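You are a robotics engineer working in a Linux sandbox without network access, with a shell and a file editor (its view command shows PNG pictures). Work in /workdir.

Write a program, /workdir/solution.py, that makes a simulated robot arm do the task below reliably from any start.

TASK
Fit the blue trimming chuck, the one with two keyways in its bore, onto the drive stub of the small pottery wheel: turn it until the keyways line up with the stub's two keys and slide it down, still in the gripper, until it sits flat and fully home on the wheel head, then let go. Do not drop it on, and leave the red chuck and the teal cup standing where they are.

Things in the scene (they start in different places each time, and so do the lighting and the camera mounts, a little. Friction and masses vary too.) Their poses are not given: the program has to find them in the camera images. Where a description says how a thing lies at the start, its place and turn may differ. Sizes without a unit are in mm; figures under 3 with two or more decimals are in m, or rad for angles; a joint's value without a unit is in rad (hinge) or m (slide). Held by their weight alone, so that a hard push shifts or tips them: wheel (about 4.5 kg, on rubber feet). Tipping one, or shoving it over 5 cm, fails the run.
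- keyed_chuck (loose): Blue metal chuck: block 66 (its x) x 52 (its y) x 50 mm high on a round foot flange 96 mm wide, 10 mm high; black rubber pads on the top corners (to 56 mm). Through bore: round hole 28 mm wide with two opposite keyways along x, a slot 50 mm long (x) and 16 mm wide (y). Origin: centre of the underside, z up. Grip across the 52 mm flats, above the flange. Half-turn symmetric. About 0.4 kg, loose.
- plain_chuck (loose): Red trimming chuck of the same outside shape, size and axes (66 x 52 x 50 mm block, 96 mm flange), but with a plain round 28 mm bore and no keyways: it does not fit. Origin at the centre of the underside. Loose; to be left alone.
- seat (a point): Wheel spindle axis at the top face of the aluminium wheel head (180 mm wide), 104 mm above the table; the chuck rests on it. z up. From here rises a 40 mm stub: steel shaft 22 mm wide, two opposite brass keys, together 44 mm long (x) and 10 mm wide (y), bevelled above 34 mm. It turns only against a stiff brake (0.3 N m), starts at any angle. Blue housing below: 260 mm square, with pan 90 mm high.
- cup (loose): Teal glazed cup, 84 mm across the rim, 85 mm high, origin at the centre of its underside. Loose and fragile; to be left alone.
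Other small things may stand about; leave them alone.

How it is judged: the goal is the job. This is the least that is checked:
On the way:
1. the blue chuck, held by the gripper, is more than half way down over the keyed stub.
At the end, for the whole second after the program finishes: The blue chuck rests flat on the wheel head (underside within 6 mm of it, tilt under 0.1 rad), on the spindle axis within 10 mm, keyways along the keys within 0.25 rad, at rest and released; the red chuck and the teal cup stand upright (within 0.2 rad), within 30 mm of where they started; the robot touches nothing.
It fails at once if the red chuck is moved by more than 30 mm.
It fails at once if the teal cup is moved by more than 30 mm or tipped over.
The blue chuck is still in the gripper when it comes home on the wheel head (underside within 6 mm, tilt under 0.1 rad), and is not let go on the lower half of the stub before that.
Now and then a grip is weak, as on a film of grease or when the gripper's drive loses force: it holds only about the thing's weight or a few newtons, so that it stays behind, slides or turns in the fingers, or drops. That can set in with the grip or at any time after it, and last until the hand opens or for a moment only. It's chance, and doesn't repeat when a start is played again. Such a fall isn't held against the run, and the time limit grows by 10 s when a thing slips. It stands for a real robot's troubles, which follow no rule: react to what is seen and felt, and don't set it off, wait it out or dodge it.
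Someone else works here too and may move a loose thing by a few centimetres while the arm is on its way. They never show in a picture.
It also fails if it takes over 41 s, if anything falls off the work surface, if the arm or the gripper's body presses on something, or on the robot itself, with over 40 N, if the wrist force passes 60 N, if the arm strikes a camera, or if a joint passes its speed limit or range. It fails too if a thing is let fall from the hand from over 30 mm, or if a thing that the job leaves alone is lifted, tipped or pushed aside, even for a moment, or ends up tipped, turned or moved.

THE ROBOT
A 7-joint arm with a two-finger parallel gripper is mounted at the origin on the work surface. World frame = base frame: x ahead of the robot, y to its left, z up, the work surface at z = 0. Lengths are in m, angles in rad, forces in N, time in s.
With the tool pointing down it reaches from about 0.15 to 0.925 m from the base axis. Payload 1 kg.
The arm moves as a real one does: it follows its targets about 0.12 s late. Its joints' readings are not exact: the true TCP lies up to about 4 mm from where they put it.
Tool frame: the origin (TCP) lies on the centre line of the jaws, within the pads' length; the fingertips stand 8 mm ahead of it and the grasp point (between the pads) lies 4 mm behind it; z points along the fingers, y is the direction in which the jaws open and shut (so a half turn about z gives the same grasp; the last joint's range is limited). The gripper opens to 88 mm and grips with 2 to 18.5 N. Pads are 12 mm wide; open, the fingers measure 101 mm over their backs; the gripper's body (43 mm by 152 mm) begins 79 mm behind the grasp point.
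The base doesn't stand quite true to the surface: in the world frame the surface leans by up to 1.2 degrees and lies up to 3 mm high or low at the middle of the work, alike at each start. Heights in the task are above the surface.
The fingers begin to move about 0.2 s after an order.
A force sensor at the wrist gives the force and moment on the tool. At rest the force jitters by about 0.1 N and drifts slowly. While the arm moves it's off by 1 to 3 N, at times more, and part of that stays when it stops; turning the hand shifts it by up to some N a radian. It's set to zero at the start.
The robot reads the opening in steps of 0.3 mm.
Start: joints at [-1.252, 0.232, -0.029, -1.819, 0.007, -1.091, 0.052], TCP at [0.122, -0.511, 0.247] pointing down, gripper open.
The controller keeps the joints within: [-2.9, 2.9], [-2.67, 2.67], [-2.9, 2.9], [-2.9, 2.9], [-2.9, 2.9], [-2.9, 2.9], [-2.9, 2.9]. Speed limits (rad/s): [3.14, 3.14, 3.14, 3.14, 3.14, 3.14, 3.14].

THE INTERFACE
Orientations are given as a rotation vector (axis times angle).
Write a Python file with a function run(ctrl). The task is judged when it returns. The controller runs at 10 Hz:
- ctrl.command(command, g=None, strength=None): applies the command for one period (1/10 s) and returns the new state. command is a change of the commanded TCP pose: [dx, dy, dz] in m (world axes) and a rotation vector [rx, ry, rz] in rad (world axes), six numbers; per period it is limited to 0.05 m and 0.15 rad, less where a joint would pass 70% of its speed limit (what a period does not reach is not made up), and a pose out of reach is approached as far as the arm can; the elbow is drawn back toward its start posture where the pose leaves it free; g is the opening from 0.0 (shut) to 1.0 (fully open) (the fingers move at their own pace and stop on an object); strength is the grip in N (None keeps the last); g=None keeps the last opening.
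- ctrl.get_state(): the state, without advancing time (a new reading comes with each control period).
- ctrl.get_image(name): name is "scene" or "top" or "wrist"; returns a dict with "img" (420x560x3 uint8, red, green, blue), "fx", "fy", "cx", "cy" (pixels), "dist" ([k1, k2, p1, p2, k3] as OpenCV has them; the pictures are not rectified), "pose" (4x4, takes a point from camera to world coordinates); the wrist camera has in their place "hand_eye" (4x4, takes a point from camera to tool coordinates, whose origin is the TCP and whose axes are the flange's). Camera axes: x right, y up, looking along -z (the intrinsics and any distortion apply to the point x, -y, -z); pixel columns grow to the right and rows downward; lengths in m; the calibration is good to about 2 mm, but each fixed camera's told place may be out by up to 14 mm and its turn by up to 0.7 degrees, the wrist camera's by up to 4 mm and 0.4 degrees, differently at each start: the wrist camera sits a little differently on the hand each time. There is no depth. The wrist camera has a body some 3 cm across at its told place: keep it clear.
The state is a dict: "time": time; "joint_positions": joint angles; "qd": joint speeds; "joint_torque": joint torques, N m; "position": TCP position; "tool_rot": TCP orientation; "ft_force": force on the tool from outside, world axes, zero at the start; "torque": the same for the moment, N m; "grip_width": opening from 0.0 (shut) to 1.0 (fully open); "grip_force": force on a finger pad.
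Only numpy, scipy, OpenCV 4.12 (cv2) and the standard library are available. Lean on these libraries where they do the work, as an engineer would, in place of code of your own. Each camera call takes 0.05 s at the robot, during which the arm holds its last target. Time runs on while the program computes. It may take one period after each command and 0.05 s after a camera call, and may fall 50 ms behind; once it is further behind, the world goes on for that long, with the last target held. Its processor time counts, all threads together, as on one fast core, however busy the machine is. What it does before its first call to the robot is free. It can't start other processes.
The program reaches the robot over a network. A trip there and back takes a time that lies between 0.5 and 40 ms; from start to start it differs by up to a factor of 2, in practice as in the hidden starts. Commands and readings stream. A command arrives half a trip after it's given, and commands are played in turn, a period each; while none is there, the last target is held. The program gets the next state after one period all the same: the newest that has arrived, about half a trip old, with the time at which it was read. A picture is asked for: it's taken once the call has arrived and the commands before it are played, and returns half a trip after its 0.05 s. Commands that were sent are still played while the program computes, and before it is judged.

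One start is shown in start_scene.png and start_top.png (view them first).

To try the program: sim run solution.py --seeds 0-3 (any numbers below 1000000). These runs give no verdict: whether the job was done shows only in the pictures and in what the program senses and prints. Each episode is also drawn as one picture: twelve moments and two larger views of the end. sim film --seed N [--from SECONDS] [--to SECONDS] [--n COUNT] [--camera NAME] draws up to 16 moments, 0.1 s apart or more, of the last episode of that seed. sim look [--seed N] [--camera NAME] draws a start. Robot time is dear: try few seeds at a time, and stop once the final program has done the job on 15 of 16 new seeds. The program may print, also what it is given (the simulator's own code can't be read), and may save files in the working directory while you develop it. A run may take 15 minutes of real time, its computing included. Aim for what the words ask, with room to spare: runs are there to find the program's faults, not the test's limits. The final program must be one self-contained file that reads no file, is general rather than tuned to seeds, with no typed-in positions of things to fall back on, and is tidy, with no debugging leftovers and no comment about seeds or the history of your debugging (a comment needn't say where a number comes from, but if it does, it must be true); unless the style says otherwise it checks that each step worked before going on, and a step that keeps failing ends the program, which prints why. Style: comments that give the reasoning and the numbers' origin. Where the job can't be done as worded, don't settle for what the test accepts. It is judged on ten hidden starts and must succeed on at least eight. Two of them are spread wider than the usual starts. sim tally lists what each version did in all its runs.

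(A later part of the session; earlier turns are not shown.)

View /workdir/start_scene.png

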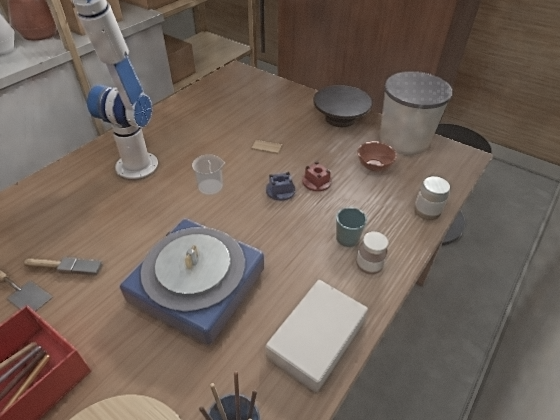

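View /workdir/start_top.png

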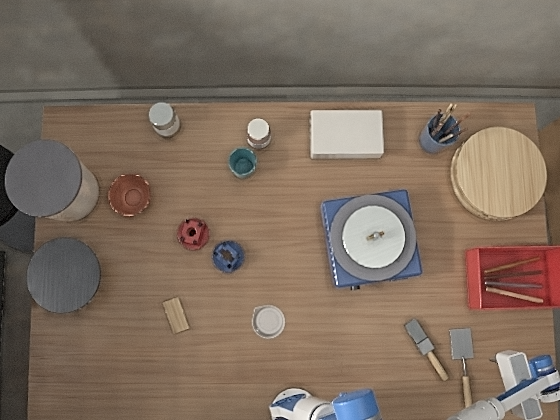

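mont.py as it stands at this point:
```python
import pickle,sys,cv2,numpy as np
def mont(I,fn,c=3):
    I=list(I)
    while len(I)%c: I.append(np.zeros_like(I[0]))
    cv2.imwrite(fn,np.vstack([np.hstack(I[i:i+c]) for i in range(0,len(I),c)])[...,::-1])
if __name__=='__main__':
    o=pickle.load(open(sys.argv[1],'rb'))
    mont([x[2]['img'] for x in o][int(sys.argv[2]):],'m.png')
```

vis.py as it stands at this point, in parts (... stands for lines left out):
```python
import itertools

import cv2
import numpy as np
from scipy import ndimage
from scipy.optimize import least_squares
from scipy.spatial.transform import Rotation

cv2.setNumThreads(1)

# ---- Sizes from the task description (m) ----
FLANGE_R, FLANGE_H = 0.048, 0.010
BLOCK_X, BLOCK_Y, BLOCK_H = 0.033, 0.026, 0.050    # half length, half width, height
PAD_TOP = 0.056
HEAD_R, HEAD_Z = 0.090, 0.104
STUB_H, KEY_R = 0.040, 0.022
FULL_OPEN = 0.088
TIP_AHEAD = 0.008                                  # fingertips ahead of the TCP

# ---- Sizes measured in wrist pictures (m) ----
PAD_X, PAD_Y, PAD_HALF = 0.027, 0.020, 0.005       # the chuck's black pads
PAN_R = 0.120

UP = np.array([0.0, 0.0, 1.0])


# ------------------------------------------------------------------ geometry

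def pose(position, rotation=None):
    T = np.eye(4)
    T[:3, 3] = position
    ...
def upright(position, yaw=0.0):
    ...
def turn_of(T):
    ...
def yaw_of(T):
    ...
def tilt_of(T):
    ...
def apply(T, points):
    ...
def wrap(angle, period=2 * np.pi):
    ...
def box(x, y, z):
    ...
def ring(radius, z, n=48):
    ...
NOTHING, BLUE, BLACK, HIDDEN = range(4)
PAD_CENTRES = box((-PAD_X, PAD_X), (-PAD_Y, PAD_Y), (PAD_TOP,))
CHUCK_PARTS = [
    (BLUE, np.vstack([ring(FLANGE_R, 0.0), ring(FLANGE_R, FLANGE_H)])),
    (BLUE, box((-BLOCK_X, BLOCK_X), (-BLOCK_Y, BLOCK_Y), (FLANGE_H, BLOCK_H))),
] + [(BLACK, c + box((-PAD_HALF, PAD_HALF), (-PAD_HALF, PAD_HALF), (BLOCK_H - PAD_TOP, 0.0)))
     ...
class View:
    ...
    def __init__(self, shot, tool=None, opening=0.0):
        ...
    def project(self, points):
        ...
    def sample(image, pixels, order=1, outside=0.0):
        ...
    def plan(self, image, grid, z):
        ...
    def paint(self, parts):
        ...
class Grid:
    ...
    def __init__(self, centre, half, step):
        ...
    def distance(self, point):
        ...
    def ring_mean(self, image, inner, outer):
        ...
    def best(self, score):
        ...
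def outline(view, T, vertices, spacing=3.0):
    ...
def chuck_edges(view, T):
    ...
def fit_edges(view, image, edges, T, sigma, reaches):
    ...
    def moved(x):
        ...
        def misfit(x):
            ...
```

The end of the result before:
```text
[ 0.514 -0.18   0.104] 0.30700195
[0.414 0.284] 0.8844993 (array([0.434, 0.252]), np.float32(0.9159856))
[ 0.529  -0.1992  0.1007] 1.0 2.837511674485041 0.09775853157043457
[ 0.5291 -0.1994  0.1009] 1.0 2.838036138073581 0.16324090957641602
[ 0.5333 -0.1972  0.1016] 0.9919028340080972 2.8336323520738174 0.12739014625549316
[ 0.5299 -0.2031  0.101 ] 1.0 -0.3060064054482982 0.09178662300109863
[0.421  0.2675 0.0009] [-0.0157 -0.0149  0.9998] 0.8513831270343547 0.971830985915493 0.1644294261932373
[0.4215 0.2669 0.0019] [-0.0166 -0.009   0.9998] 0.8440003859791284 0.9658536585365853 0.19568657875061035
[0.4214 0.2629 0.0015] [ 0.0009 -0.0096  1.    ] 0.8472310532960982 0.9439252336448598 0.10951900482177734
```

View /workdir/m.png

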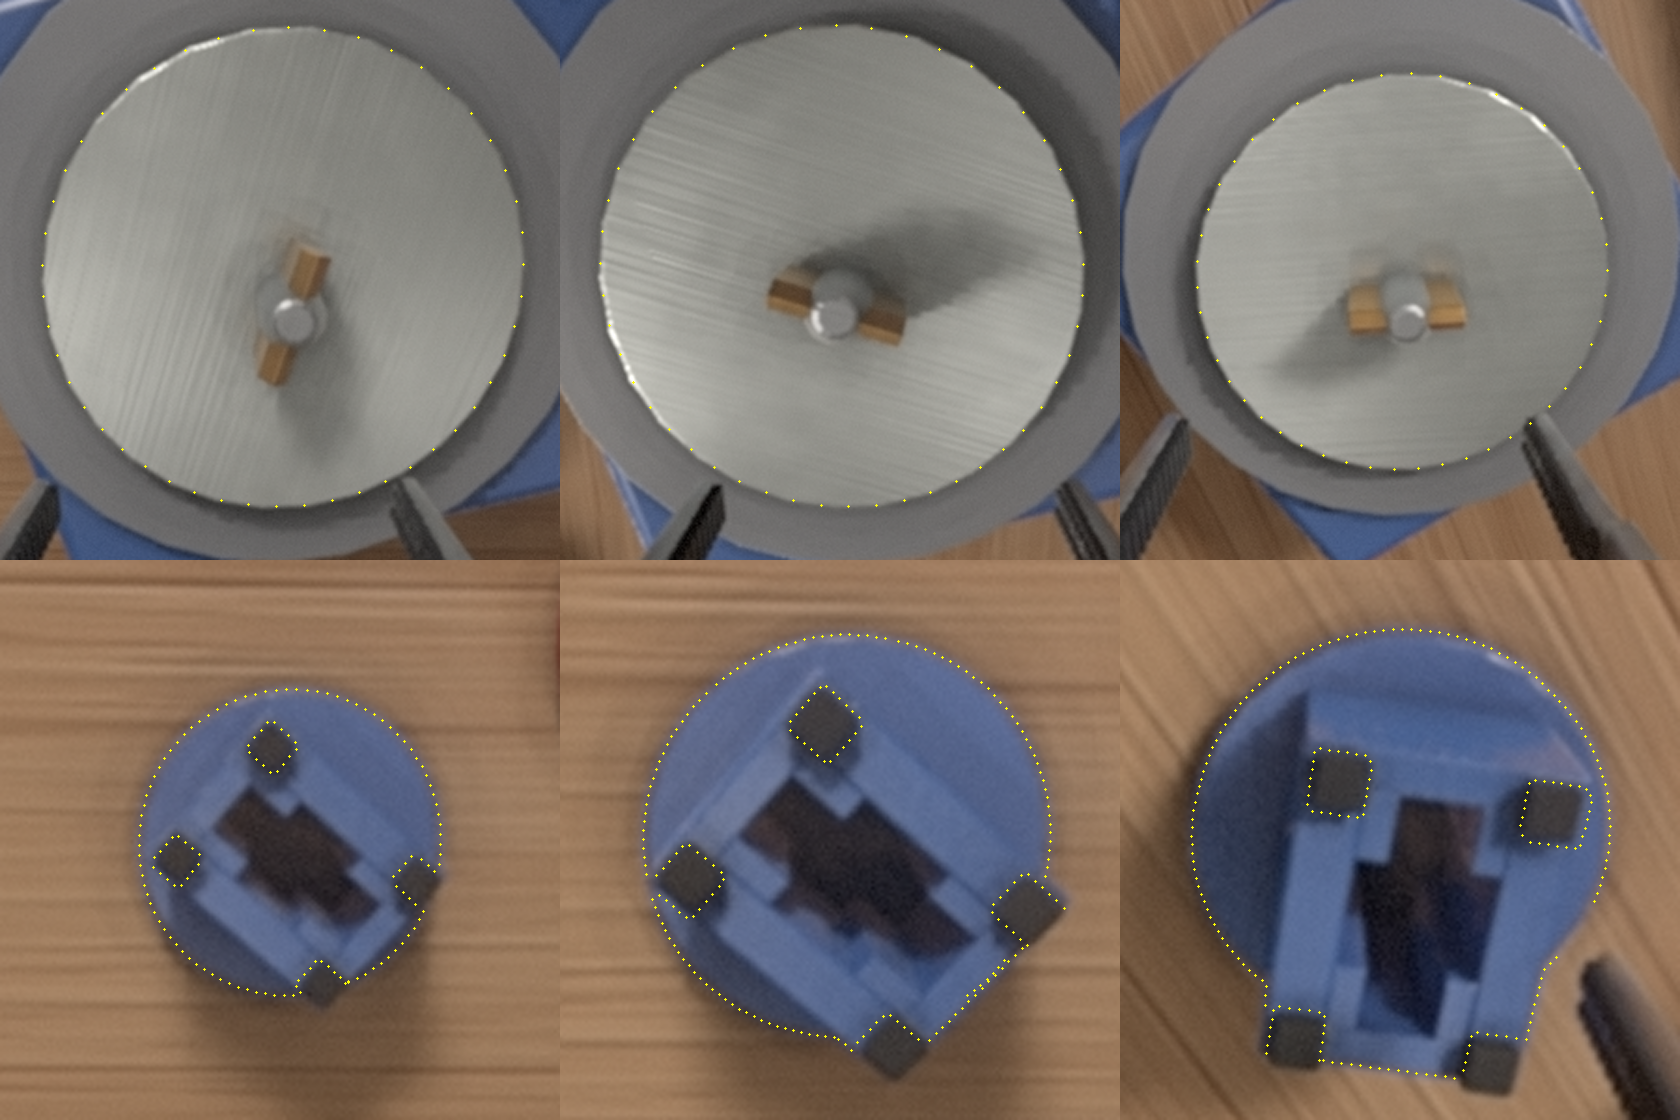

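```bash
cd /workdir; cat > head.py <<'E'
"""Fit the blue keyed chuck onto the pottery wheel's drive stub.

The bore leaves 3 mm all round the stub, less than the errors of the cameras' mounts and of
the arm. So the fixed cameras only say where to look. Poses come from fitting the known shapes
to edges in wrist pictures, and the last fit takes the chuck in the hand and the wheel head
from one picture, where those errors are common to both and cancel. The wrist force says when
the chuck is home. Each step is checked; after a slip the chuck is found and gripped anew.
"""
E
cat > task.py <<'E'


def plan_detour(view, start, goal):
    """A point to carry the chuck through, so that a fall would be onto bare table."""
    grid = Grid((start + goal) / 2, 0.55, 0.005)
    tint = view.plan(view.tint, grid, BLOCK_H)
    wood = np.median(tint[grid.distance((start + goal) / 2) < 0.3])
    things = ndimage.binary_opening(np.abs(tint - wood) > 0.12, iterations=2)
    things &= (grid.distance(start) > 0.07) & (grid.distance(goal) > 0.2)
    # A falling chuck needs its own radius, and as much again to skid.
    risk = np.maximum(0, 1 - grid.step * ndimage.distance_transform_edt(~things) / (2 * FLANGE_R))
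    along = goal - start
    across = np.cross(UP, along) / max(np.linalg.norm(along[:2]), 1e-3)

    def cost(via):
        path = np.vstack([np.linspace(start, via, 20), np.linspace(via, goal, 20)])
        under = ndimage.map_coordinates(risk, ((path[:-1, :2] - grid.corner) / grid.step).T, order=0)
        return np.linalg.norm(np.diff(path, axis=0), axis=1) @ (1 + 6 * under)
    options = [start + share * along + side * across
               for share in (0.1, 0.25, 0.4) for side in np.linspace(-0.16, 0.16, 9)]
    return min((via for via in options if 0.3 < np.hypot(*via[:2]) < 0.75),
               key=cost, default=(start + goal) / 2)


# -------------------------------------------------------------------- motion

class Retry(Exception):
    """A step did not work out, but the job can be taken up again."""


class GiveUp(Exception):
    """The job cannot go on."""


class Arm:
    """Smooth moves to absolute poses, on top of the controller's increments."""

    def __init__(self, ctrl):
        self.ctrl = ctrl
        self.state = ctrl.get_state()
        self.target = self.tool

    @property
    def tool(self):
        return pose(self.state["position"], Rotation.from_rotvec(self.state["tool_rot"]))

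    @property
    def force(self):
        return np.array(self.state["ft_force"])

    @property
    def opening(self):
        return self.state["grip_width"] * FULL_OPEN

    def step(self, target=None, **grip):
        target = self.target if target is None else target
        turn = (turn_of(target) * turn_of(self.target).inv()).as_rotvec()
        self.state = self.ctrl.command(np.r_[target[:3, 3] - self.target[:3, 3], turn], **grip)
        self.target = target

    def settle(self):
        """Wait for rest, then count from the measured pose so that errors do not add up."""
        for n in range(8):
            self.step()
            if n >= 1 and np.abs(self.state["qd"]).max() < 0.02:
                break
        self.target = self.tool

    def halt(self):
        """Take back the part of the target that the lagging arm has not reached yet."""
        self.step(self.tool)
        self.settle()

    def move(self, *goals, speed=FAST, stop=None, blend=4, **grip):
        """Go through the poses; False if stop() cut the move short."""
        poses = np.array([self.target, *goals])
        turns = Rotation.from_matrix(poses[:, :3, :3])
        legs = np.maximum(np.linalg.norm(np.diff(poses[:, :3, 3], axis=0), axis=1) / speed,
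                          (turns[1:] * turns[:-1].inv()).magnitude() / TURN_SPEED)
        knots = np.r_[0, np.cumsum(legs + 1e-6)]
        times = np.linspace(0, knots[-1], int(np.ceil(knots[-1] / PERIOD)) + 1)[1:]
        times = np.r_[np.zeros(blend - 1), times, np.full(blend - 1, knots[-1])]
        positions = make_interp_spline(knots, poses[:, :3, 3], k=1)(times)
        turn_at = Slerp(knots, turns)
        # A running mean over `blend` periods ramps the speed and rounds the corners.
        for i in range(len(times) - blend + 1):
            when = min(times[i:i + blend].mean(), knots[-1])
            self.step(pose(positions[i:i + blend].mean(axis=0), turn_at(when)), **grip)
            if stop is not None and stop():
                return False
        self.settle()
        return True

    def touch_move(self, goal, speed):
        """Move slowly, and halt (False) on meeting something."""
        before = self.force
        if self.move(goal, speed=speed, blend=2,
                     stop=lambda: np.linalg.norm(self.force - before) > CONTACT):
            return True
        self.halt()
        return False

    def open(self):
        for _ in range(15):
            self.step(g=OPENING / FULL_OPEN)
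            if self.opening > OPENING - 0.006:
                return
        raise GiveUp("the gripper does not open")

    def close(self):
        for n in range(15):
            before = self.opening
            self.step(g=0.0, strength=GRIP)
            if n >= 3 and abs(self.opening - before) < 0.0004:
                return

    def look(self, camera="wrist"):
        shot = self.ctrl.get_image(camera)
        return View(shot, self.tool, self.opening) if camera == "wrist" else View(shot)


def raised(T, height):
    return pose(height * UP) @ T


def at_height(T, z):
    return raised(T, z - T[2, 3])


def handy_yaw(yaw, position, now):
    """Of the equivalent half turns, the one nearest to `now` that the last joint can reach."""
    # The last joint is about zero with the tool's x pointing away from the base; its limit is 2.9.
    outward = np.arctan2(position[1], position[0])
    options = yaw + np.pi * np.arange(-2, 3)
    return min(options[np.abs(options - outward) < 2.55], key=lambda a: abs(a - now))


# ----------------------------------------------------------------------- job

class Job:
    def __init__(self, ctrl):
        self.arm = Arm(ctrl)
        self.top = None        # the top camera's picture of the untouched scene
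        self.seat = None       # centre of the wheel head's face
        self.keys = None       # direction of the keys
        self.last_seen = None  # where to look for the chuck
        self.held = None       # the chuck's pose in the tool frame

    def run(self):
        self.survey()
        self.inspect_wheel()
        for _ in range(ATTEMPTS):
            try:
                chuck = self.find_chuck()
                self.grip(chuck)
                self.carry(chuck)
                self.fit_on_stub()
                self.let_go()
                return
            except Retry as trouble:
                print(f"{self.arm.state['time']:.1f} s: {trouble}")
                self.back_off()
        raise GiveUp(f"the chuck is not on after {ATTEMPTS} attempts")

    # -- finding things

    def survey(self):
        self.top = self.arm.look("top")
        self.seat, score = spot_wheel(self.top)
        if score < 0.05:
            raise GiveUp("no wheel in the top picture")
        self.last_seen = self.spot_chuck(self.top)

    def spot_chuck(self, top):
        """The chuck's rough place on the table, from the fixed cameras."""
        grid = Grid((0.45, 0.0), 0.7, 0.004)
        score = chuck_score(top, grid, 0.0)
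        # The arm has blue parts too, but only a thing on the table shows at the same place
        # from both cameras, give or take their mounting errors.
        second = ndimage.maximum_filter(chuck_score(self.arm.look("scene"), grid, 0.0), 25)
        reach = grid.distance(np.zeros(2))
        xy, value = grid.best(score * (1 + np.maximum(second, 0)) * (reach > 0.2) * (reach < 0.85))
        if value < 0.3:
            raise GiveUp("no blue chuck in the top picture")
        return np.r_[xy, 0.0]

    def view_from_above(self, point, height, stop=None):
        """Put the camera nearly over `point`, the TCP `height` above the table, and look."""
        yaw = np.clip(yaw_of(self.arm.tool), *(np.arctan2(point[1], point[0]) + np.array([-0.9, 0.9])))
        goal = upright(np.r_[point[:2], height], yaw) @ pose((-LOOK_BACK, 0, 0), TOOL_DOWN)
        if not self.arm.move(goal, stop=stop):
            return None
        return self.arm.look()

    def inspect_wheel(self):
        for height in (TRAVEL_Z, TRAVEL_Z - 0.02, TRAVEL_Z + 0.03):
            view = self.view_from_above(self.seat, height)
            seat, share = find_head(view, self.seat)
            if share > GOOD_FIT:
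                self.seat, self.keys = seat, find_keys(view, seat)
                if self.keys is not None:
                    return
        raise GiveUp("cannot make out the wheel head and its keys")

    def find_chuck(self):
        view = self.view_from_above(self.last_seen, TRAVEL_Z)
        chuck, share = self.search(view, self.last_seen, 0.13)
        if share < GOOD_FIT:
            self.arm.move(at_height(self.arm.target, TRAVEL_Z))
            self.last_seen = self.spot_chuck(self.arm.look("top"))
            raise Retry("no standing chuck where it was last seen")
        self.last_seen = chuck[:3, 3]
        return chuck

    def search(self, view, near, radius):
        """Look for the chuck on the table and, near the wheel, on the head and on the stub."""
        best = find_chuck(view, np.r_[near[:2], 0.0], radius)
        if best[1] < 0.85 and np.linalg.norm((near - self.seat)[:2]) < HEAD_R + radius:
            on_wheel = [find_chuck(view, self.seat + z * UP, HEAD_R) for z in (0.0, STUB_H)]
            best = max([best] + on_wheel, key=lambda fit: fit[1])
        return best

    # -- picking up

    def grasp_pose(self, chuck):
        """The chuck's pose (turned by a half turn if that suits the wrist) and the grasp on it."""
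        yaw = handy_yaw(yaw_of(chuck), chuck[:3, 3], yaw_of(self.arm.tool))
        if abs(wrap(yaw - yaw_of(chuck))) > np.pi / 2:
            chuck = chuck @ upright(np.zeros(3), np.pi)
        # A small tilt is the fit's noise; the hand only follows a real one.
        level = chuck if tilt_of(chuck) > 0.06 else upright(chuck[:3, 3], yaw)
        return chuck, level @ pose(GRIP_Z * UP, TOOL_DOWN)

    def grip(self, chuck):
        arm = self.arm
        # Somebody may move the chuck: go down only after a look from just above it agrees.
        for _ in range(4):
            chuck, grasp = self.grasp_pose(chuck)
            above = grasp @ pose(-APPROACH * UP)
            route = [above]
            if arm.tool[2, 3] > above[2, 3] + 0.08:
                route.insert(0, raised(above, 0.06))    # done turning while clear of the cup
            arm.move(*route, g=OPENING / FULL_OPEN, blend=3)
            view = arm.look()
            seen, share = fit_chuck(view, chuck, LOOSE)
            if share < 0.8:
                seen, share = self.search(view, chuck[:3, 3], 0.08)
            if share < GOOD_FIT:
                raise Retry("lost sight of the chuck on the way down")
            chuck, grasp = self.grasp_pose(seen)
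            self.last_seen = chuck[:3, 3]
            shift, turn = difference(above, grasp @ pose(-APPROACH * UP))
            if shift < 0.007 and turn < 0.08:
                break
        else:
            raise Retry("the chuck does not stay put")
        if not arm.touch_move(grasp, 0.06):
            raise Retry("the fingers met something on the way down")
        seen, share = fit_chuck(arm.look(), chuck, LOOSE)
        if share < GOOD_FIT or difference(seen, chuck)[0] > 0.008:
            raise Retry("the chuck is not between the fingers")
        arm.close()
        if not self.holding() or arm.state["grip_force"] < GRIP / 2:
            raise Retry(f"bad grip: {arm.opening * 1e3:.0f} mm, {arm.state['grip_force']:.0f} N")
        # The jaws centre and square the chuck; along them and in height it stays as seen.
        x, _, z = apply(np.linalg.inv(arm.tool), seen[:3, 3])
        self.held = pose((x, 0, z), TOOL_DOWN)
        self.check_hold()

    def holding(self):
        return abs(self.arm.opening - 2 * BLOCK_Y) < 0.004

    def dropped(self):
        return not self.holding()

    def chuck_now(self):
        return self.arm.tool @ self.held

    def check_hold(self):
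        """Measure the chuck in the hand again. Returns the picture and whether it has slipped."""
        view = self.arm.look()
        if self.holding():
            # Between flat pads it can slide out, or swing about the jaws' axis.
            fits = []
            for slide, swing in ((0, 0), (0.012, 0), (0.024, 0), (0.006, 0.25), (0.006, -0.25)):
                guess = view.tool @ pose(slide * UP, Rotation.from_rotvec([0, swing, 0])) @ self.held
                fits.append(fit_chuck(view, guess, IN_HAND))
                if fits[-1][1] > 0.85:
                    break
            chuck, share = max(fits, key=lambda fit: fit[1])
            if share > GOOD_FIT:
                before, self.held = self.held, np.linalg.inv(view.tool) @ chuck
                shift, turn = difference(before, self.held)
                return view, shift > 0.004 or turn > 0.08
            return view, True
        self.lost()

    def lost(self):
        self.arm.settle()
        self.last_seen = self.chuck_now()[:3, 3]
        raise Retry("the chuck slipped out of the hand")

    def move_held(self, *goals, **how):
        if not self.arm.move(*goals, stop=self.dropped, **how):
            self.lost()

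    def put_back(self, chuck):
        """Set a slipping chuck down where it stood, to grip it afresh."""
        down = chuck @ np.linalg.inv(self.held)
        self.move_held(raised(down, 0.008), speed=CARRY)
        self.arm.touch_move(raised(down, -0.002), 0.02)
        raise Retry("the chuck slides in the fingers")

    def carry(self, chuck):
        """Lift the chuck and bring it over the stub, keyways along the keys."""
        arm = self.arm
        stood = self.chuck_now()
        start = stood[:3, 3]
        if np.linalg.norm((start - self.seat)[:2]) < 0.01:
            # Gripped again on the stub: draw it off slowly, since it may bind.
            self.move_held(raised(arm.target, self.seat[2] + HOVER - start[2]), speed=0.05)
            return
        # A weak grip shows on a short lift, from which a fall does no harm.
        self.move_held(raised(arm.target, 0.02), speed=0.1, blend=2)
        if self.check_hold()[1]:
            self.put_back(stood)
        yaw = yaw_of(stood)
        final_yaw = handy_yaw(self.keys, self.seat, yaw)
        high = self.seat[2] + CARRY_CLEAR
        route = [upright(np.r_[start[:2], high - 0.03], yaw)]
        if np.linalg.norm((start - self.seat)[:2]) > 0.2:
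            via = plan_detour(self.top, np.r_[start[:2], high], np.r_[self.seat[:2], high])
            route.append(upright(via, yaw + 0.35 * (final_yaw - yaw)))
        route.append(upright(np.r_[self.seat[:2], high], final_yaw))
        self.move_held(*(T @ np.linalg.inv(self.held) for T in route), speed=CARRY)

    # -- fitting

    def over_stub(self, height, offset=(0.0, 0.0)):
        """The tool pose that holds the chuck lined up with the stub, `height` above the head."""
        yaw = handy_yaw(self.keys, self.seat, yaw_of(self.chuck_now()))
        return upright(self.seat, yaw) @ pose((*offset, height)) @ np.linalg.inv(self.held)

    def measure(self):
        """Chuck and wheel head from one picture. Returns the chuck's place relative to the seat."""
        view, _ = self.check_hold()
        seat, share = fit_head(view, self.seat, self.chuck_now(), (12, 4, 2))
        if share > GOOD_FIT and np.linalg.norm(seat - self.seat) < 0.02:
            self.seat = seat
        return self.chuck_now()[:3, 3] - self.seat

    def slide_down(self, offset):
        """Lower the chuck until it meets something, giving way to sideways forces."""
        arm = self.arm
        line = self.over_stub(0.0, offset)[:3, 3]
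        unloaded = arm.force
        while True:
            push = arm.force - unloaded
            height = arm.target[2, 3] - line[2]
            # A weak grip lets the hand slide on until its fingertips meet the flange.
            if push[2] > CONTACT or height < -0.012 or self.dropped():
                break
            side = np.linalg.norm(push[:2])
            if side > 3.0:    # the sensor is off by up to 3 N while the arm moves
                line[:2] += push[:2] / side * min(GIVE * (side - 3.0), 0.001)
            # Slow where it may land, on the stub's tip and on the head, as the arm stops late.
            speed = 0.04 if 0.010 < height < STUB_H - 0.012 else 0.02 if height > 0.010 else 0.012
            correction = 0.25 * (line[:2] - arm.tool[:2, 3])
            arm.step(pose(np.r_[correction, -speed * PERIOD]) @ arm.target)
        arm.halt()

    def fit_on_stub(self):
        # Should it catch on the tip, the next tries go 2.5 mm to each side.
        for offset in 0.0025 * np.array([(0, 0), (0, 0), (1, 0), (-1, 0), (0, 1), (0, -1)]):
            for _ in range(3):
                place = self.measure()
                if place[2] < HOVER + 0.004 and np.linalg.norm(place[:2]) < 0.002:
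                    break
                self.move_held(self.over_stub(HOVER, offset), speed=0.15, blend=2)
            self.slide_down(offset)
            place = self.measure()
            if abs(place[2]) < 0.004 and tilt_of(self.chuck_now()) < 0.07:
                return
            print(f"{self.arm.state['time']:.1f} s: caught {place[2] * 1e3:.0f} mm above the head")
            self.move_held(raised(self.arm.target, HOVER - place[2]), speed=0.06, blend=2)
        self.last_seen = self.chuck_now()[:3, 3]
        raise GiveUp("the chuck does not go onto the stub; still holding it")

    def let_go(self):
        arm = self.arm
        expected = self.chuck_now()
        self.last_seen = expected[:3, 3]
        arm.open()
        arm.move(raised(arm.target, APPROACH + 0.01), speed=0.15, blend=2)
        view = arm.look()
        chuck, share = fit_chuck(view, expected, LOOSE)
        seat, _ = fit_head(view, self.seat, chuck)
        place = chuck[:3, 3] - seat
        turn = wrap(yaw_of(chuck) - self.keys, np.pi)
        report = (f"{np.linalg.norm(place[:2]) * 1e3:.1f} mm off the axis, {place[2] * 1e3:.1f} mm "
                  f"above the head, tilt {tilt_of(chuck):.3f}, {turn:.3f} rad off the keys")
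        if share < GOOD_FIT or np.abs(place).max() > 0.006 or tilt_of(chuck) > 0.08:
            raise Retry(f"the chuck does not look seated: {report}")
        print(f"{arm.state['time']:.1f} s: chuck seated, {report}")

    def back_off(self):
        """Open the hand and draw it clear along the fingers."""
        self.held = None
        self.arm.open()
        if self.arm.tool[2, 3] < TRAVEL_Z - 0.02:
            clear = self.arm.target @ pose(-APPROACH * UP)
            self.arm.move(clear, at_height(clear, max(TRAVEL_Z, clear[2, 3])))


def run(ctrl):
    try:
        Job(ctrl).run()
    except GiveUp as why:
        print(f"Stopped: {why}")
E
python3 - <<'E'
v=open('/workdir/vis.py').read()
v=v.replace("from scipy.optimize","from scipy.interpolate import make_interp_spline\nfrom scipy.optimize").replace("import Rotation","import Rotation, Slerp")
v=v.replace('''UP = np.array([0.0, 0.0, 1.0])
''','''# ---- Choices (m, s, N, rad) ----
PERIOD = 0.1
FAST, CARRY = 0.40, 0.30    # speeds; the controller allows 0.5 m/s
TURN_SPEED = 1.2            # it allows 1.5 rad/s, and the last joint also undoes the base's turn
GRIP = 18.5                 # the gripper's most: the chuck weighs 4 N
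OPENING = 0.076             # 12 mm spare a side, with the fingers' backs still inside the flange
GRIP_Z = FLANGE_H + TIP_AHEAD + 0.007               # TCP over the underside: tips 7 mm off the flange
APPROACH = PAD_TOP + TIP_AHEAD + 0.016 - GRIP_Z     # back from the grasp: tips 16 mm over the chuck
TRAVEL_Z = 0.25             # TCP height that clears a chuck left on top of the stub (0.2)
LOOK_BACK = 0.045           # the camera is 0.08 ahead of the TCP and looks back towards it
HOVER = STUB_H + 0.010      # chuck's underside over the head, for the last look
CARRY_CLEAR = STUB_H + 0.035    # the same in transit: clear even if it has slid 33 mm down the pads
CONTACT = 6.0               # twice the force sensor's error in motion
GIVE = 1e-4                 # sideways yield per period and newton
GOOD_FIT = 0.6              # share of a model's edge points that must lie on edges
ATTEMPTS = 5
# How far a guess of the chuck's pose is trusted. In the hand the jaws fix roll and yaw.
LOOSE = (0.05, 0.05, 0.03, 0.02, 0.02, 0.5)
IN_HAND = (0.03, 0.03, 0.03, 0.01, 0.2, 0.05)

UP = np.array([0.0, 0.0, 1.0])
TOOL_DOWN = Rotation.from_rotvec([np.pi, 0.0, 0.0])
''')
v=v.replace('''def wrap(''','''def difference(A, B):
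    """Distance and angle between two poses."""
    return np.linalg.norm(A[:3, 3] - B[:3, 3]), (turn_of(A) * turn_of(B).inv()).magnitude()


def wrap(''')
open('/workdir/solution.py','w').write(open('/workdir/head.py').read()+v+open('/workdir/vis2.py').read()+open('/workdir/task.py').read())
E
rm head.py vis.py vis2.py task.py
cat > rec.py <<'E'

# ---- development harness
import pickle,time as _t
np.set_printoptions(precision=4,suppress=True,linewidth=150)
class Rec:
    def __init__(s,c): s.c=c; s.log=[]; s.im=[]
    def get_state(s): return s.c.get_state()
    def command(s,c,**k):
        st=s.c.command(c,**k); s.log.append((c,k,st)); return st
    def get_image(s,n):
        im=s.c.get_image(n); s.im.append(('',n,im,s.c.get_state())); return im
_run=run
FITS=[]
def _wrap(name):
    f=globals()[name]
    def g(view,*a,**k):
        r=f(view,*a,**k); T=r[0]; t=REC.c.get_state()['time']
        FITS.append((name,len(REC.im)-1,r))
        if VERB:
            if T.shape==(4,4): print(f'   {t:.1f} chuck',T[:3,3]*1e3,f'yaw {yaw_of(T):.3f} tilt {tilt_of(T):.3f} sh {r[1]:.2f} in tool',apply(np.linalg.inv(view.tool),T[:3,3])*1e3)
            else: print(f'   {t:.1f} head',T*1e3,f'sh {r[1]:.2f}')
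        return r
    globals()[name]=g
VERB=True
_wrap('fit_chuck');_wrap('fit_head')
def run(ctrl):
    global REC
    REC=Rec(ctrl)
    try: _run(REC)
    finally:
        fn=f'd/r{int(_t.time()*10)}.pk'; print(fn); pickle.dump((REC.log,REC.im,FITS),open(fn,'wb'))
E
cat solution.py rec.py > dev.py; sim run dev.py --seeds 1
```

```text
seed 1: ran (21.81 s, 0.53 s of it while the program computed)
  peaks (forces smoothed over 0.04 s; joint_speed as a share of its limit): {'wrist_N': 6.08, 'joint_speed': 0.37}
  printed:
       2.9 head [ 531.8783 -196.8239  100.9284] sh 1.00
       5.3 chuck [420.8826 268.3274   1.1655] yaw 0.849 tilt 0.017 sh 0.96 in tool [ 56.0564  12.9472 248.8279]
       7.6 chuck [421.2736 263.8417   1.8117] yaw 0.859 tilt 0.014 sh 0.92 in tool [-3.0883  3.3975 79.4092]
       9.7 chuck [421.6149 263.7088   2.6052] yaw 0.847 tilt 0.008 sh 0.85 in tool [ 0.1175  0.3513 24.1319]
       10.3 chuck [420.6598 264.4123   2.398 ] yaw 0.853 tilt 0.010 sh 0.88 in tool [-0.0889 -1.0128 24.4063]
       11.6 chuck [420.6946 264.5526  22.8751] yaw 0.854 tilt 0.010 sh 0.87 in tool [-0.1459 -0.9749 24.4307]
       15.0 chuck [ 531.5864 -196.1786  175.2174] yaw -0.307 tilt 0.010 sh 0.87 in tool [-0.5278 -1.5648 24.6389]
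       15.0 head [ 529.3599 -197.7375  100.6568] sh 1.00
       16.2 chuck [ 529.2585 -197.8919  150.6595] yaw -0.301 tilt 0.005 sh 0.86 in tool [-0.5299 -1.4886 24.5229]
       16.2 head [ 529.3941 -197.885   100.7917] sh 1.00
       19.0 chuck [ 530.8851 -198.3601  102.9091] yaw -0.301 tilt 0.003 sh 0.87 in tool [-0.6005 -1.5265 24.8154]
       19.1 head [ 529.3482 -198.0093  101.1355] sh 1.00
       20.4 chuck [ 530.7461 -197.8947  100.5575] yaw -0.307 tilt 0.017 sh 0.95 in tool [-0.2574 -2.0208 92.1726]
       20.5 head [ 529.267  -197.8235  101.0149] sh 1.00
    20.4 s: chuck seated, 1.5 mm off the axis, -0.5 mm above the head, tilt 0.017, -0.006 rad off the keys
    d/r17992159329.pk
seed 1 drawn, picture: /workdir/pics/film_3_1.png
1 run
```

View /workdir/pics/film_3_1.png

```bash
cd /workdir; cat > show.py <<'E'
from solution import *
import pickle,sys
from mont import mont
np.set_printoptions(precision=2,suppress=True,linewidth=150)
log,ims,fits=pickle.load(open(sys.argv[1],'rb'))
def V(x):
    s=x[3]
    return View(x[2],pose(s['position'],Rotation.from_rotvec(s['tool_rot'])) if x[1]=='wrist' else None,s['grip_width']*.088)
I=[]
for i,x in enumerate(ims):
    im=x[2]['img'].copy();v=V(x)
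    for n,j,(T,sh) in fits:
        if j==i:
            P=apply(T,chuck_edges(v,T)[0]) if n=='fit_chuck' else T+ring(HEAD_R,0)
            if len(P):
              for p in v.project(P): cv2.circle(im,tuple(np.round(np.clip(p,-9,999)).astype(int)),0,(255,255,0),-1)
    cv2.putText(im,f"{i} t={x[3]['time']:.1f}",(5,20),0,.6,(255,255,255),2);I.append(im)
a=int(sys.argv[2]);mont(I[a:a+9],'m.png')
if len(sys.argv)>3:
  for c,k,s in log:
    if float(sys.argv[3])<=s['time']<=float(sys.argv[4]): print(round(s['time'],2),np.array(c[:3])*1e3,s['position']*1e3,s['ft_force'],round(s['grip_width']*88,1),round(s['grip_force'],1),np.abs(s['qd']).max().round(3))
E
python3 show.py d/r17992159329.pk 2 7.5 20
```

View /workdir/m.png

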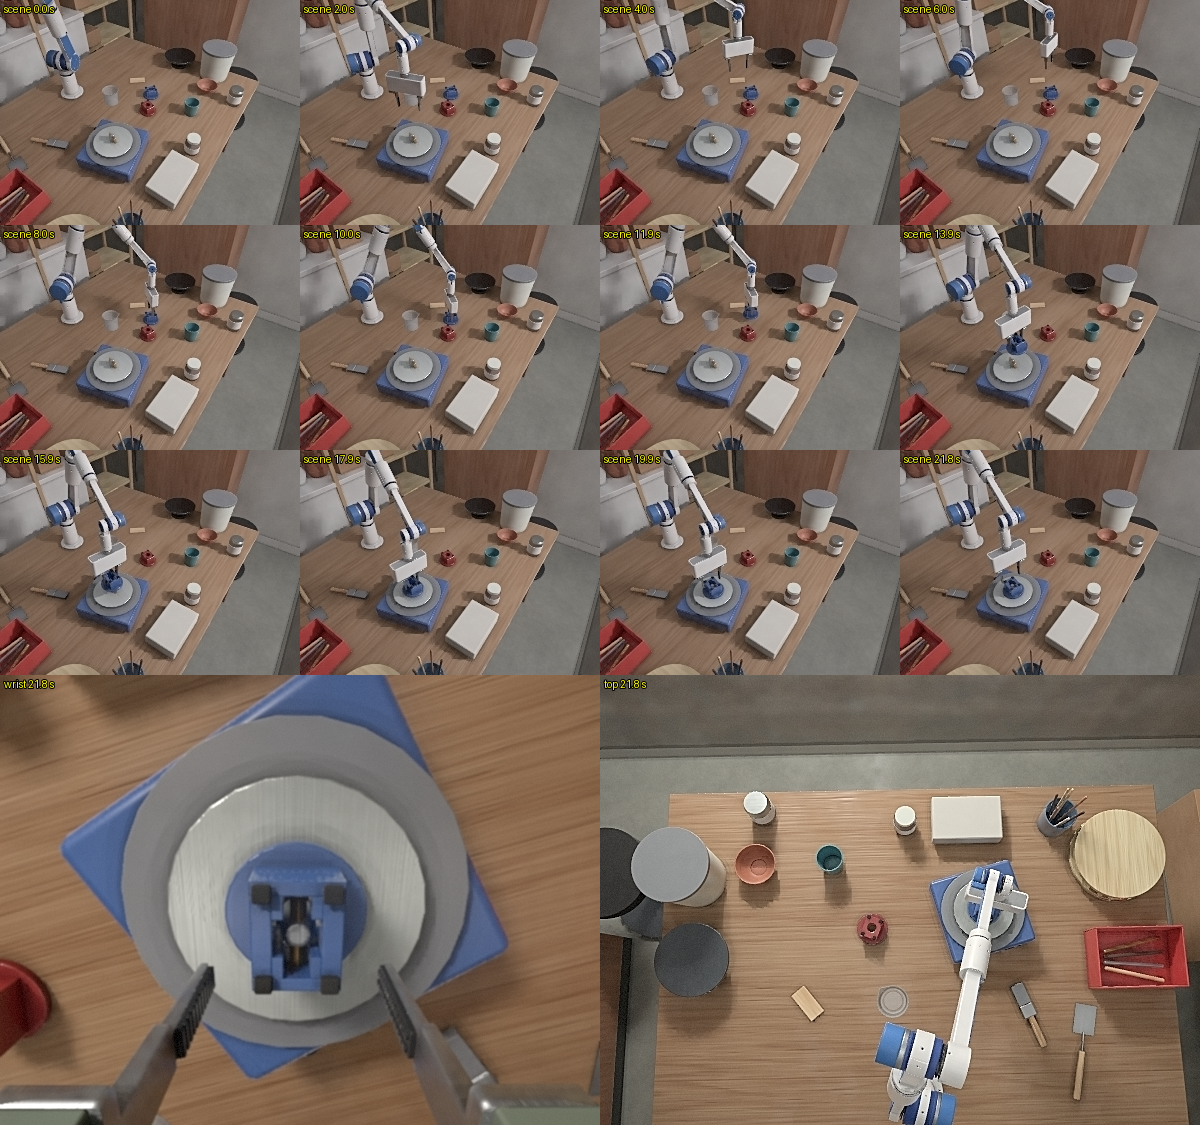

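```text
7.53 [0. 0. 0.] [420.77 268.41  81.22] [-0.28  1.55 -0.15] 76.2 0.0 0.079
7.72 [ 0.03 -0.23 -2.72] [420.88 268.49  81.06] [-0.18  1.55  0.4 ] 76.2 0.0 0.038
7.82 [ 0.05 -0.46 -5.44] [421.19 268.63  79.42] [-0.61  1.64  0.9 ] 76.2 0.0 0.075
7.92 [ 0.05 -0.46 -5.44] [422.1  268.76  75.58] [-0.64  1.34  0.44] 76.2 0.0 0.113
8.02 [ 0.05 -0.46 -5.44] [421.91 268.13  70.05] [-0.42  2.04  0.64] 76.2 0.0 0.121
8.12 [ 0.05 -0.46 -5.44] [421.46 267.33  64.28] [-0.16  1.78  0.26] 76.2 0.0 0.125
8.22 [ 0.05 -0.46 -5.44] [421.28 266.75  58.74] [-0.12  2.06 -0.52] 76.2 0.0 0.125
8.32 [ 0.05 -0.46 -5.44] [421.24 266.24  53.29] [-0.67  1.41  0.06] 76.2 0.0 0.124
8.42 [ 0.05 -0.46 -5.44] [421.24 265.74  47.85] [-0.11  1.63  0.61] 76.2 0.0 0.122
8.52 [ 0.05 -0.46 -5.44] [421.26 265.27  42.41] [-0.63  1.7   0.18] 76.2 0.0 0.124
8.62 [ 0.05 -0.46 -5.44] [421.29 264.79  36.96] [-0.17  2.03 -0.33] 76.2 0.0 0.124
8.72 [ 0.03 -0.23 -2.72] [421.26 264.29  31.64] [-0.35  1.54 -0.29] 76.2 0.0 0.1
8.82 [0. 0. 0.] [421.12 263.86  27.94] [-0.25  1.3   0.02] 76.2 0.0 0.049
8.92 [0. 0. 0.] [421.03 263.68  26.75] [-0.54  1.71 -0.  ] 76.2 0.0 0.045
9.02 [0. 0. 0.] [420.76 263.49  26.59] [-0.28  1.58 -0.05] 76.2 0.0 0.042
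9.12 [0. 0. 0.] [420.43 263.26  26.47] [-0.33  1.49  0.11] 76.2 0.0 0.04
9.22 [0. 0. 0.] [420.67 263.43  26.56] [-0.14  1.59  0.24] 76.2 0.0 0.037
9.32 [0. 0. 0.] [421.   263.66  26.67] [-0.33  1.74 -0.03] 76.2 0.0 0.038
9.42 [0. 0. 0.] [421.17 263.77  26.71] [-0.3   1.72  0.08] 76.2 0.0 0.036
9.52 [0. 0. 0.] [421.27 263.85  26.74] [-0.29  1.66  0.14] 76.2 0.0 0.035
9.75 [0. 0. 0.] [421.35 263.94  26.76] [-0.24  1.6   0.27] 76.2 0.0 0.012
9.85 [0. 0. 0.] [421.37 263.96  26.76] [-0.41  1.65  0.2 ] 76.2 0.0 0.028
9.95 [0. 0. 0.] [421.43 263.92  26.77] [-0.42  1.64  0.08] 68.5 0.0 0.031
10.05 [0. 0. 0.] [421.59 263.77  26.81] [-1.6   4.21  1.62] 51.9 18.1 0.053
10.15 [0. 0. 0.] [421.48 263.81  26.8 ] [-0.05  1.48  0.2 ] 51.9 18.5 0.03
10.38 [0.   0.   3.33] [421.44 263.82  26.82] [ 0.67  1.61 -1.51] 51.9 18.5 0.019
10.48 [0.   0.   6.67] [419.9  263.27  27.38] [ 0.07  1.48 -4.53] 51.9 18.5 0.107
10.58 [0.   0.   6.67] [419.27 262.84  32.16] [-0.12  1.81 -4.64] 51.9 18.5 0.128
10.68 [0.   0.   3.33] [420.52 263.51  39.58] [-0.54  1.02 -3.74] 51.9 18.5 0.117
10.78 [0. 0. 0.] [421.39 264.05  44.94] [-0.1   2.38 -4.03] 51.9 18.5 0.06
10.88 [0. 0. 0.] [421.38 264.01  46.55] [ 0.02  1.59 -4.02] 51.9 18.5 0.024
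10.98 [0. 0. 0.] [421.14 263.81  46.68] [-0.11  1.63 -4.19] 51.9 18.5 0.023
11.08 [0. 0. 0.] [421.22 263.84  46.87] [-0.32  1.75 -3.89] 51.9 18.5 0.022
11.18 [0. 0. 0.] [421.36 263.92  47.07] [-0.08  1.67 -4.22] 51.9 18.5 0.022
11.28 [0. 0. 0.] [421.44 263.97  47.25] [-0.01  1.62 -4.17] 51.9 18.5 0.022
11.38 [0. 0. 0.] [421.5  264.01  47.4 ] [ 0.04  1.6  -4.15] 51.9 18.5 0.02
11.48 [0. 0. 0.] [421.51 264.01  47.31] [-0.07  1.58 -4.18] 51.9 18.5 0.021
11.67 [0.   0.01 7.4 ] [421.19 263.79  47.11] [-0.18  1.34 -4.5 ] 51.9 18.5 0.062
11.77 [ 0.01  0.01 14.8 ] [420.3  263.2   50.68] [-0.12  1.58 -4.76] 51.9 18.5 0.208
11.87 [ 0.01  0.02 22.2 ] [420.38 263.17  62.77] [-0.85  1.75 -4.21] 51.9 18.5 0.362
11.97 [ 0.01  0.02 29.6 ] [420.75 263.41  82.34] [ 0.63  0.51 -4.78] 51.9 18.5 0.548
12.07 [ 0.68 -2.85 25.22] [421.1  263.55 108.4 ] [ 0.16  2.39 -4.96] 51.9 18.5 0.612
12.17 [ 1.48 -6.26 20.01] [422.21 262.35 135.16] [-0.26  2.76 -4.3 ] 51.9 18.5 0.553
12.27 [ 2.28 -9.67 14.81] [423.34 257.86 157.44] [-0.17  2.94 -4.35] 51.9 18.5 0.437
12.37 [  3.48 -14.71   8.66] [425.33 249.35 174.35] [-0.39  1.54 -3.96] 51.9 18.5 0.73
12.47 [  4.52 -19.04   5.65] [428.02 237.04 185.6 ] [-0.62  2.49 -3.11] 51.9 18.5 0.751
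12.57 [  5.45 -22.84   3.45] [431.74 220.13 192.55] [ 0.25  2.08 -3.24] 51.9 18.5 0.478
12.67 [  6.37 -26.63   1.25] [437.59 199.25 197.45] [ 0.48  1.68 -2.6 ] 51.9 18.5 0.278
12.77 [  6.89 -28.79   0.  ] [444.34 174.   200.01] [-0.69  0.62 -2.84] 51.9 18.5 0.362
12.87 [  6.89 -28.79   0.  ] [450.97 145.83 200.52] [ 1.    1.17 -4.6 ] 51.9 18.5 0.407
12.97 [  6.89 -28.79   0.  ] [457.54 116.86 200.98] [ 0.41  1.81 -2.9 ] 51.9 18.5 0.431
13.07 [  6.89 -28.79   0.  ] [463.27  87.68 200.72] [ 0.06  1.41 -4.03] 51.9 18.5 0.449
13.17 [  6.89 -28.79  -0.  ] [470.12  58.96 200.73] [ 0.25  2.45 -2.88] 51.9 18.5 0.467
13.27 [  6.89 -28.79   0.  ] [477.13  30.3  200.78] [ 1.38  2.45 -4.11] 51.9 18.5 0.483
13.37 [  6.89 -28.79   0.  ] [484.04   1.6  200.79] [ 0.34  2.01 -3.6 ] 51.9 18.5 0.495
13.47 [  6.89 -28.79   0.  ] [490.95 -27.09 200.79] [-0.26 -0.05 -3.76] 51.9 18.5 0.506
13.57 [  6.89 -28.79   0.  ] [497.88 -55.79 200.8 ] [ 0.27  0.69 -3.19] 51.9 18.5 0.514
13.67 [  6.89 -28.79  -0.  ] [504.81 -84.49 200.82] [ 1.45  1.23 -4.49] 51.9 18.5 0.517
13.77 [  6.89 -28.79   0.  ] [ 511.74 -113.19  200.82] [ 1.19  0.75 -3.98] 51.9 18.5 0.519
13.87 [  5.17 -21.59   0.  ] [ 518.61 -141.74  200.83] [ 1.29  0.34 -4.45] 51.9 18.5 0.489
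13.97 [  3.45 -14.39   0.  ] [ 524.18 -166.35  200.77] [ 0.49  1.02 -4.17] 51.9 18.5 0.394
14.07 [ 1.72 -7.2   0.  ] [ 527.42 -185.34  200.87] [ 0.38 -0.63 -3.76] 51.9 18.5 0.289
14.17 [0. 0. 0.] [ 529.73 -195.53  200.65] [ 1.    0.07 -3.02] 51.9 18.5 0.174
14.27 [0. 0. 0.] [ 530.95 -197.6   200.18] [ 0.46  0.68 -3.8 ] 51.9 18.5 0.117
14.37 [0. 0. 0.] [ 531.74 -197.19  199.35] [ 0.26  0.93 -4.33] 51.9 18.5 0.107
14.47 [0. 0. 0.] [ 532.44 -197.14  199.53] [ 0.24  1.34 -4.4 ] 51.9 18.5 0.097
14.57 [0. 0. 0.] [ 532.55 -197.4   199.92] [ 0.14  0.93 -4.19] 51.9 18.5 0.091
14.67 [0. 0. 0.] [ 532.19 -197.57  199.9 ] [ 0.47  0.95 -4.16] 51.9 18.5 0.089
14.77 [0. 0. 0.] [ 531.98 -197.71  199.87] [ 0.51  1.05 -4.17] 51.9 18.5 0.086
14.87 [0. 0. 0.] [ 531.89 -197.81  199.86] [ 0.29  0.97 -4.23] 51.9 18.5 0.082
15.1 [-0.62 -0.38 -6.14] [ 531.95 -198.02  199.63] [ 0.33  0.58 -3.75] 51.9 18.5 0.064
15.2 [ -1.23  -0.75 -12.28] [ 532.   -198.46  196.53] [ 0.34  0.56 -3.98] 51.9 18.5 0.197
15.3 [-0.62 -0.38 -6.14] [ 530.82 -198.78  187.43] [ 0.14  1.41 -4.65] 51.9 18.5 0.227
15.4 [0. 0. 0.] [ 528.73 -198.86  178.36] [ 0.67  0.84 -4.5 ] 51.9 18.5 0.125
15.5 [0. 0. 0.] [ 528.58 -199.18  175.41] [ 0.46  0.84 -4.36] 51.9 18.5 0.067
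15.6 [0. 0. 0.] [ 529.37 -199.49  174.93] [ 0.38  0.7  -4.22] 51.9 18.5 0.064
15.7 [0. 0. 0.] [ 529.41 -199.44  174.42] [ 0.36  0.62 -4.43] 51.9 18.5 0.061
15.8 [0. 0. 0.] [ 529.35 -199.39  174.56] [ 0.45  0.88 -4.4 ] 51.9 18.5 0.06
15.9 [0. 0. 0.] [ 529.37 -199.41  174.89] [ 0.4   0.86 -4.23] 51.9 18.5 0.057
16.0 [0. 0. 0.] [ 529.37 -199.4   175.1 ] [ 0.29  0.74 -4.24] 51.9 18.5 0.057
16.1 [0. 0. 0.] [ 529.35 -199.39  175.19] [ 0.35  0.84 -4.1 ] 51.9 18.5 0.054
16.33 [ 0.05  0.03 -2.  ] [ 529.38 -199.44  175.19] [ 0.33  0.89 -3.97] 51.9 18.5 0.019
16.43 [ 0.04  0.04 -2.  ] [ 529.49 -199.48  174.43] [ 0.33  0.85 -4.  ] 51.9 18.5 0.045
16.53 [ 0.01  0.05 -2.  ] [ 529.53 -199.33  173.15] [ 0.18  1.04 -4.16] 51.9 18.5 0.049
16.63 [ 0.    0.01 -2.  ] [ 529.56 -199.27  171.06] [ 0.46  0.97 -4.17] 51.9 18.5 0.048
16.73 [-0. -0. -2.] [ 529.48 -199.25  168.63] [ 0.44  1.12 -4.03] 51.9 18.5 0.047
16.83 [ 0.02 -0.01 -2.  ] [ 529.44 -199.26  166.31] [ 0.51  1.01 -4.59] 51.9 18.5 0.044
16.93 [ 0.03 -0.   -2.  ] [ 529.45 -199.28  164.17] [ 0.62  0.91 -3.95] 51.9 18.5 0.041
17.03 [ 0.02  0.   -2.  ] [ 529.48 -199.28  162.1 ] [ 0.57  0.77 -4.  ] 51.9 18.5 0.041
17.13 [ 0.01  0.   -2.  ] [ 529.5  -199.28  160.05] [ 0.22  1.09 -4.05] 51.9 18.5 0.043
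17.23 [ 0.01  0.   -2.  ] [ 529.52 -199.27  158.04] [ 0.51  0.88 -4.16] 51.9 18.5 0.042
17.33 [ 0.01 -0.   -2.  ] [ 529.53 -199.27  156.03] [ 0.22  0.69 -4.59] 51.9 18.5 0.042
17.43 [ 0. -0. -4.] [ 529.59 -199.29  153.95] [ 0.31  0.88 -4.04] 51.9 18.5 0.058
17.53 [-0.01  0.   -4.  ] [ 529.68 -199.31  150.78] [ 0.76  1.14 -4.12] 51.9 18.5 0.078
17.63 [-0.04  0.01 -4.  ] [ 529.54 -199.26  146.75] [ 0.22  0.85 -4.18] 51.9 18.5 0.083
17.73 [ 0. -0. -4.] [ 529.46 -199.24  142.69] [ 0.64  1.4  -4.06] 51.9 18.5 0.083
17.83 [ 0.02 -0.01 -4.  ] [ 529.48 -199.24  138.71] [ 0.41  1.23 -4.06] 51.9 18.5 0.083
17.93 [ 0.02 -0.01 -1.2 ] [ 529.44 -199.23  134.85] [ 0.6   1.41 -4.33] 51.9 18.5 0.06
18.03 [ 0.03 -0.01 -1.2 ] [ 529.33 -199.21  132.5 ] [ 0.36  1.03 -4.19] 51.9 18.5 0.036
18.13 [ 0.05 -0.02 -1.2 ] [ 529.57 -199.29  131.35] [ 0.38  1.04 -4.04] 51.9 18.5 0.027
18.23 [-0.01  0.   -1.2 ] [ 529.68 -199.34  130.25] [ 0.34  0.83 -3.9 ] 51.9 18.5 0.026
18.33 [-0.03  0.02 -1.2 ] [ 529.67 -199.31  129.03] [ 0.75  0.81 -4.17] 51.9 18.5 0.026
18.43 [-0.03  0.01 -1.2 ] [ 529.65 -199.31  127.85] [ 0.32  0.77 -1.89] 51.9 18.5 0.021
18.53 [-0.03  0.01 -1.2 ] [ 530.27 -199.59  127.77] [-0.61  1.24  1.92] 51.9 18.5 0.024
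18.63 [ 0.76 -0.33  2.98] [ 530.86 -199.84  127.68] [-0.88  1.59  5.22] 51.9 18.5 0.021
18.73 [0. 0. 0.] [ 530.99 -199.9   127.68] [-0.92  1.33  5.39] 51.9 18.5 0.021
18.83 [0. 0. 0.] [ 530.97 -199.89  127.72] [-0.98  1.5   3.91] 51.9 18.5 0.02
18.93 [0. 0. 0.] [ 530.96 -199.89  127.73] [-0.5   1.17  3.65] 51.9 18.5 0.019
19.17 [0. 0. 0.] [ 530.87 -199.87  127.79] [0.83 0.51 1.99] 51.9 18.5 0.007
19.27 [0. 0. 0.] [ 530.84 -199.86  127.82] [1.13 0.24 1.58] 51.9 18.5 0.014
19.37 [0. 0. 0.] [ 530.02 -199.61  127.28] [ 0.45  0.49 -0.04] 59.2 0.0 0.019
19.47 [0. 0. 0.] [ 529.6  -199.44  127.01] [0.38 0.65 0.01] 73.2 0.0 0.017
19.57 [ 0.  -0.   6.5] [ 529.56 -199.4   127.51] [ 0.55  0.67 -0.18] 75.5 0.0 0.048
19.67 [ 0.  0. 13.] [ 528.29 -198.98  131.2 ] [-0.48  0.63 -0.24] 75.8 0.0 0.171
19.77 [ 0.  0. 13.] [ 528.88 -199.19  141.84] [ 0.92  0.23 -0.17] 76.2 0.0 0.241
19.87 [-0.  0. 13.] [ 529.93 -199.51  155.43] [ 0.62  0.67 -0.15] 76.2 0.0 0.265
19.97 [ 0.  0. 13.] [ 530.26 -199.59  168.75] [0.53 1.18 0.18] 76.2 0.0 0.27
```

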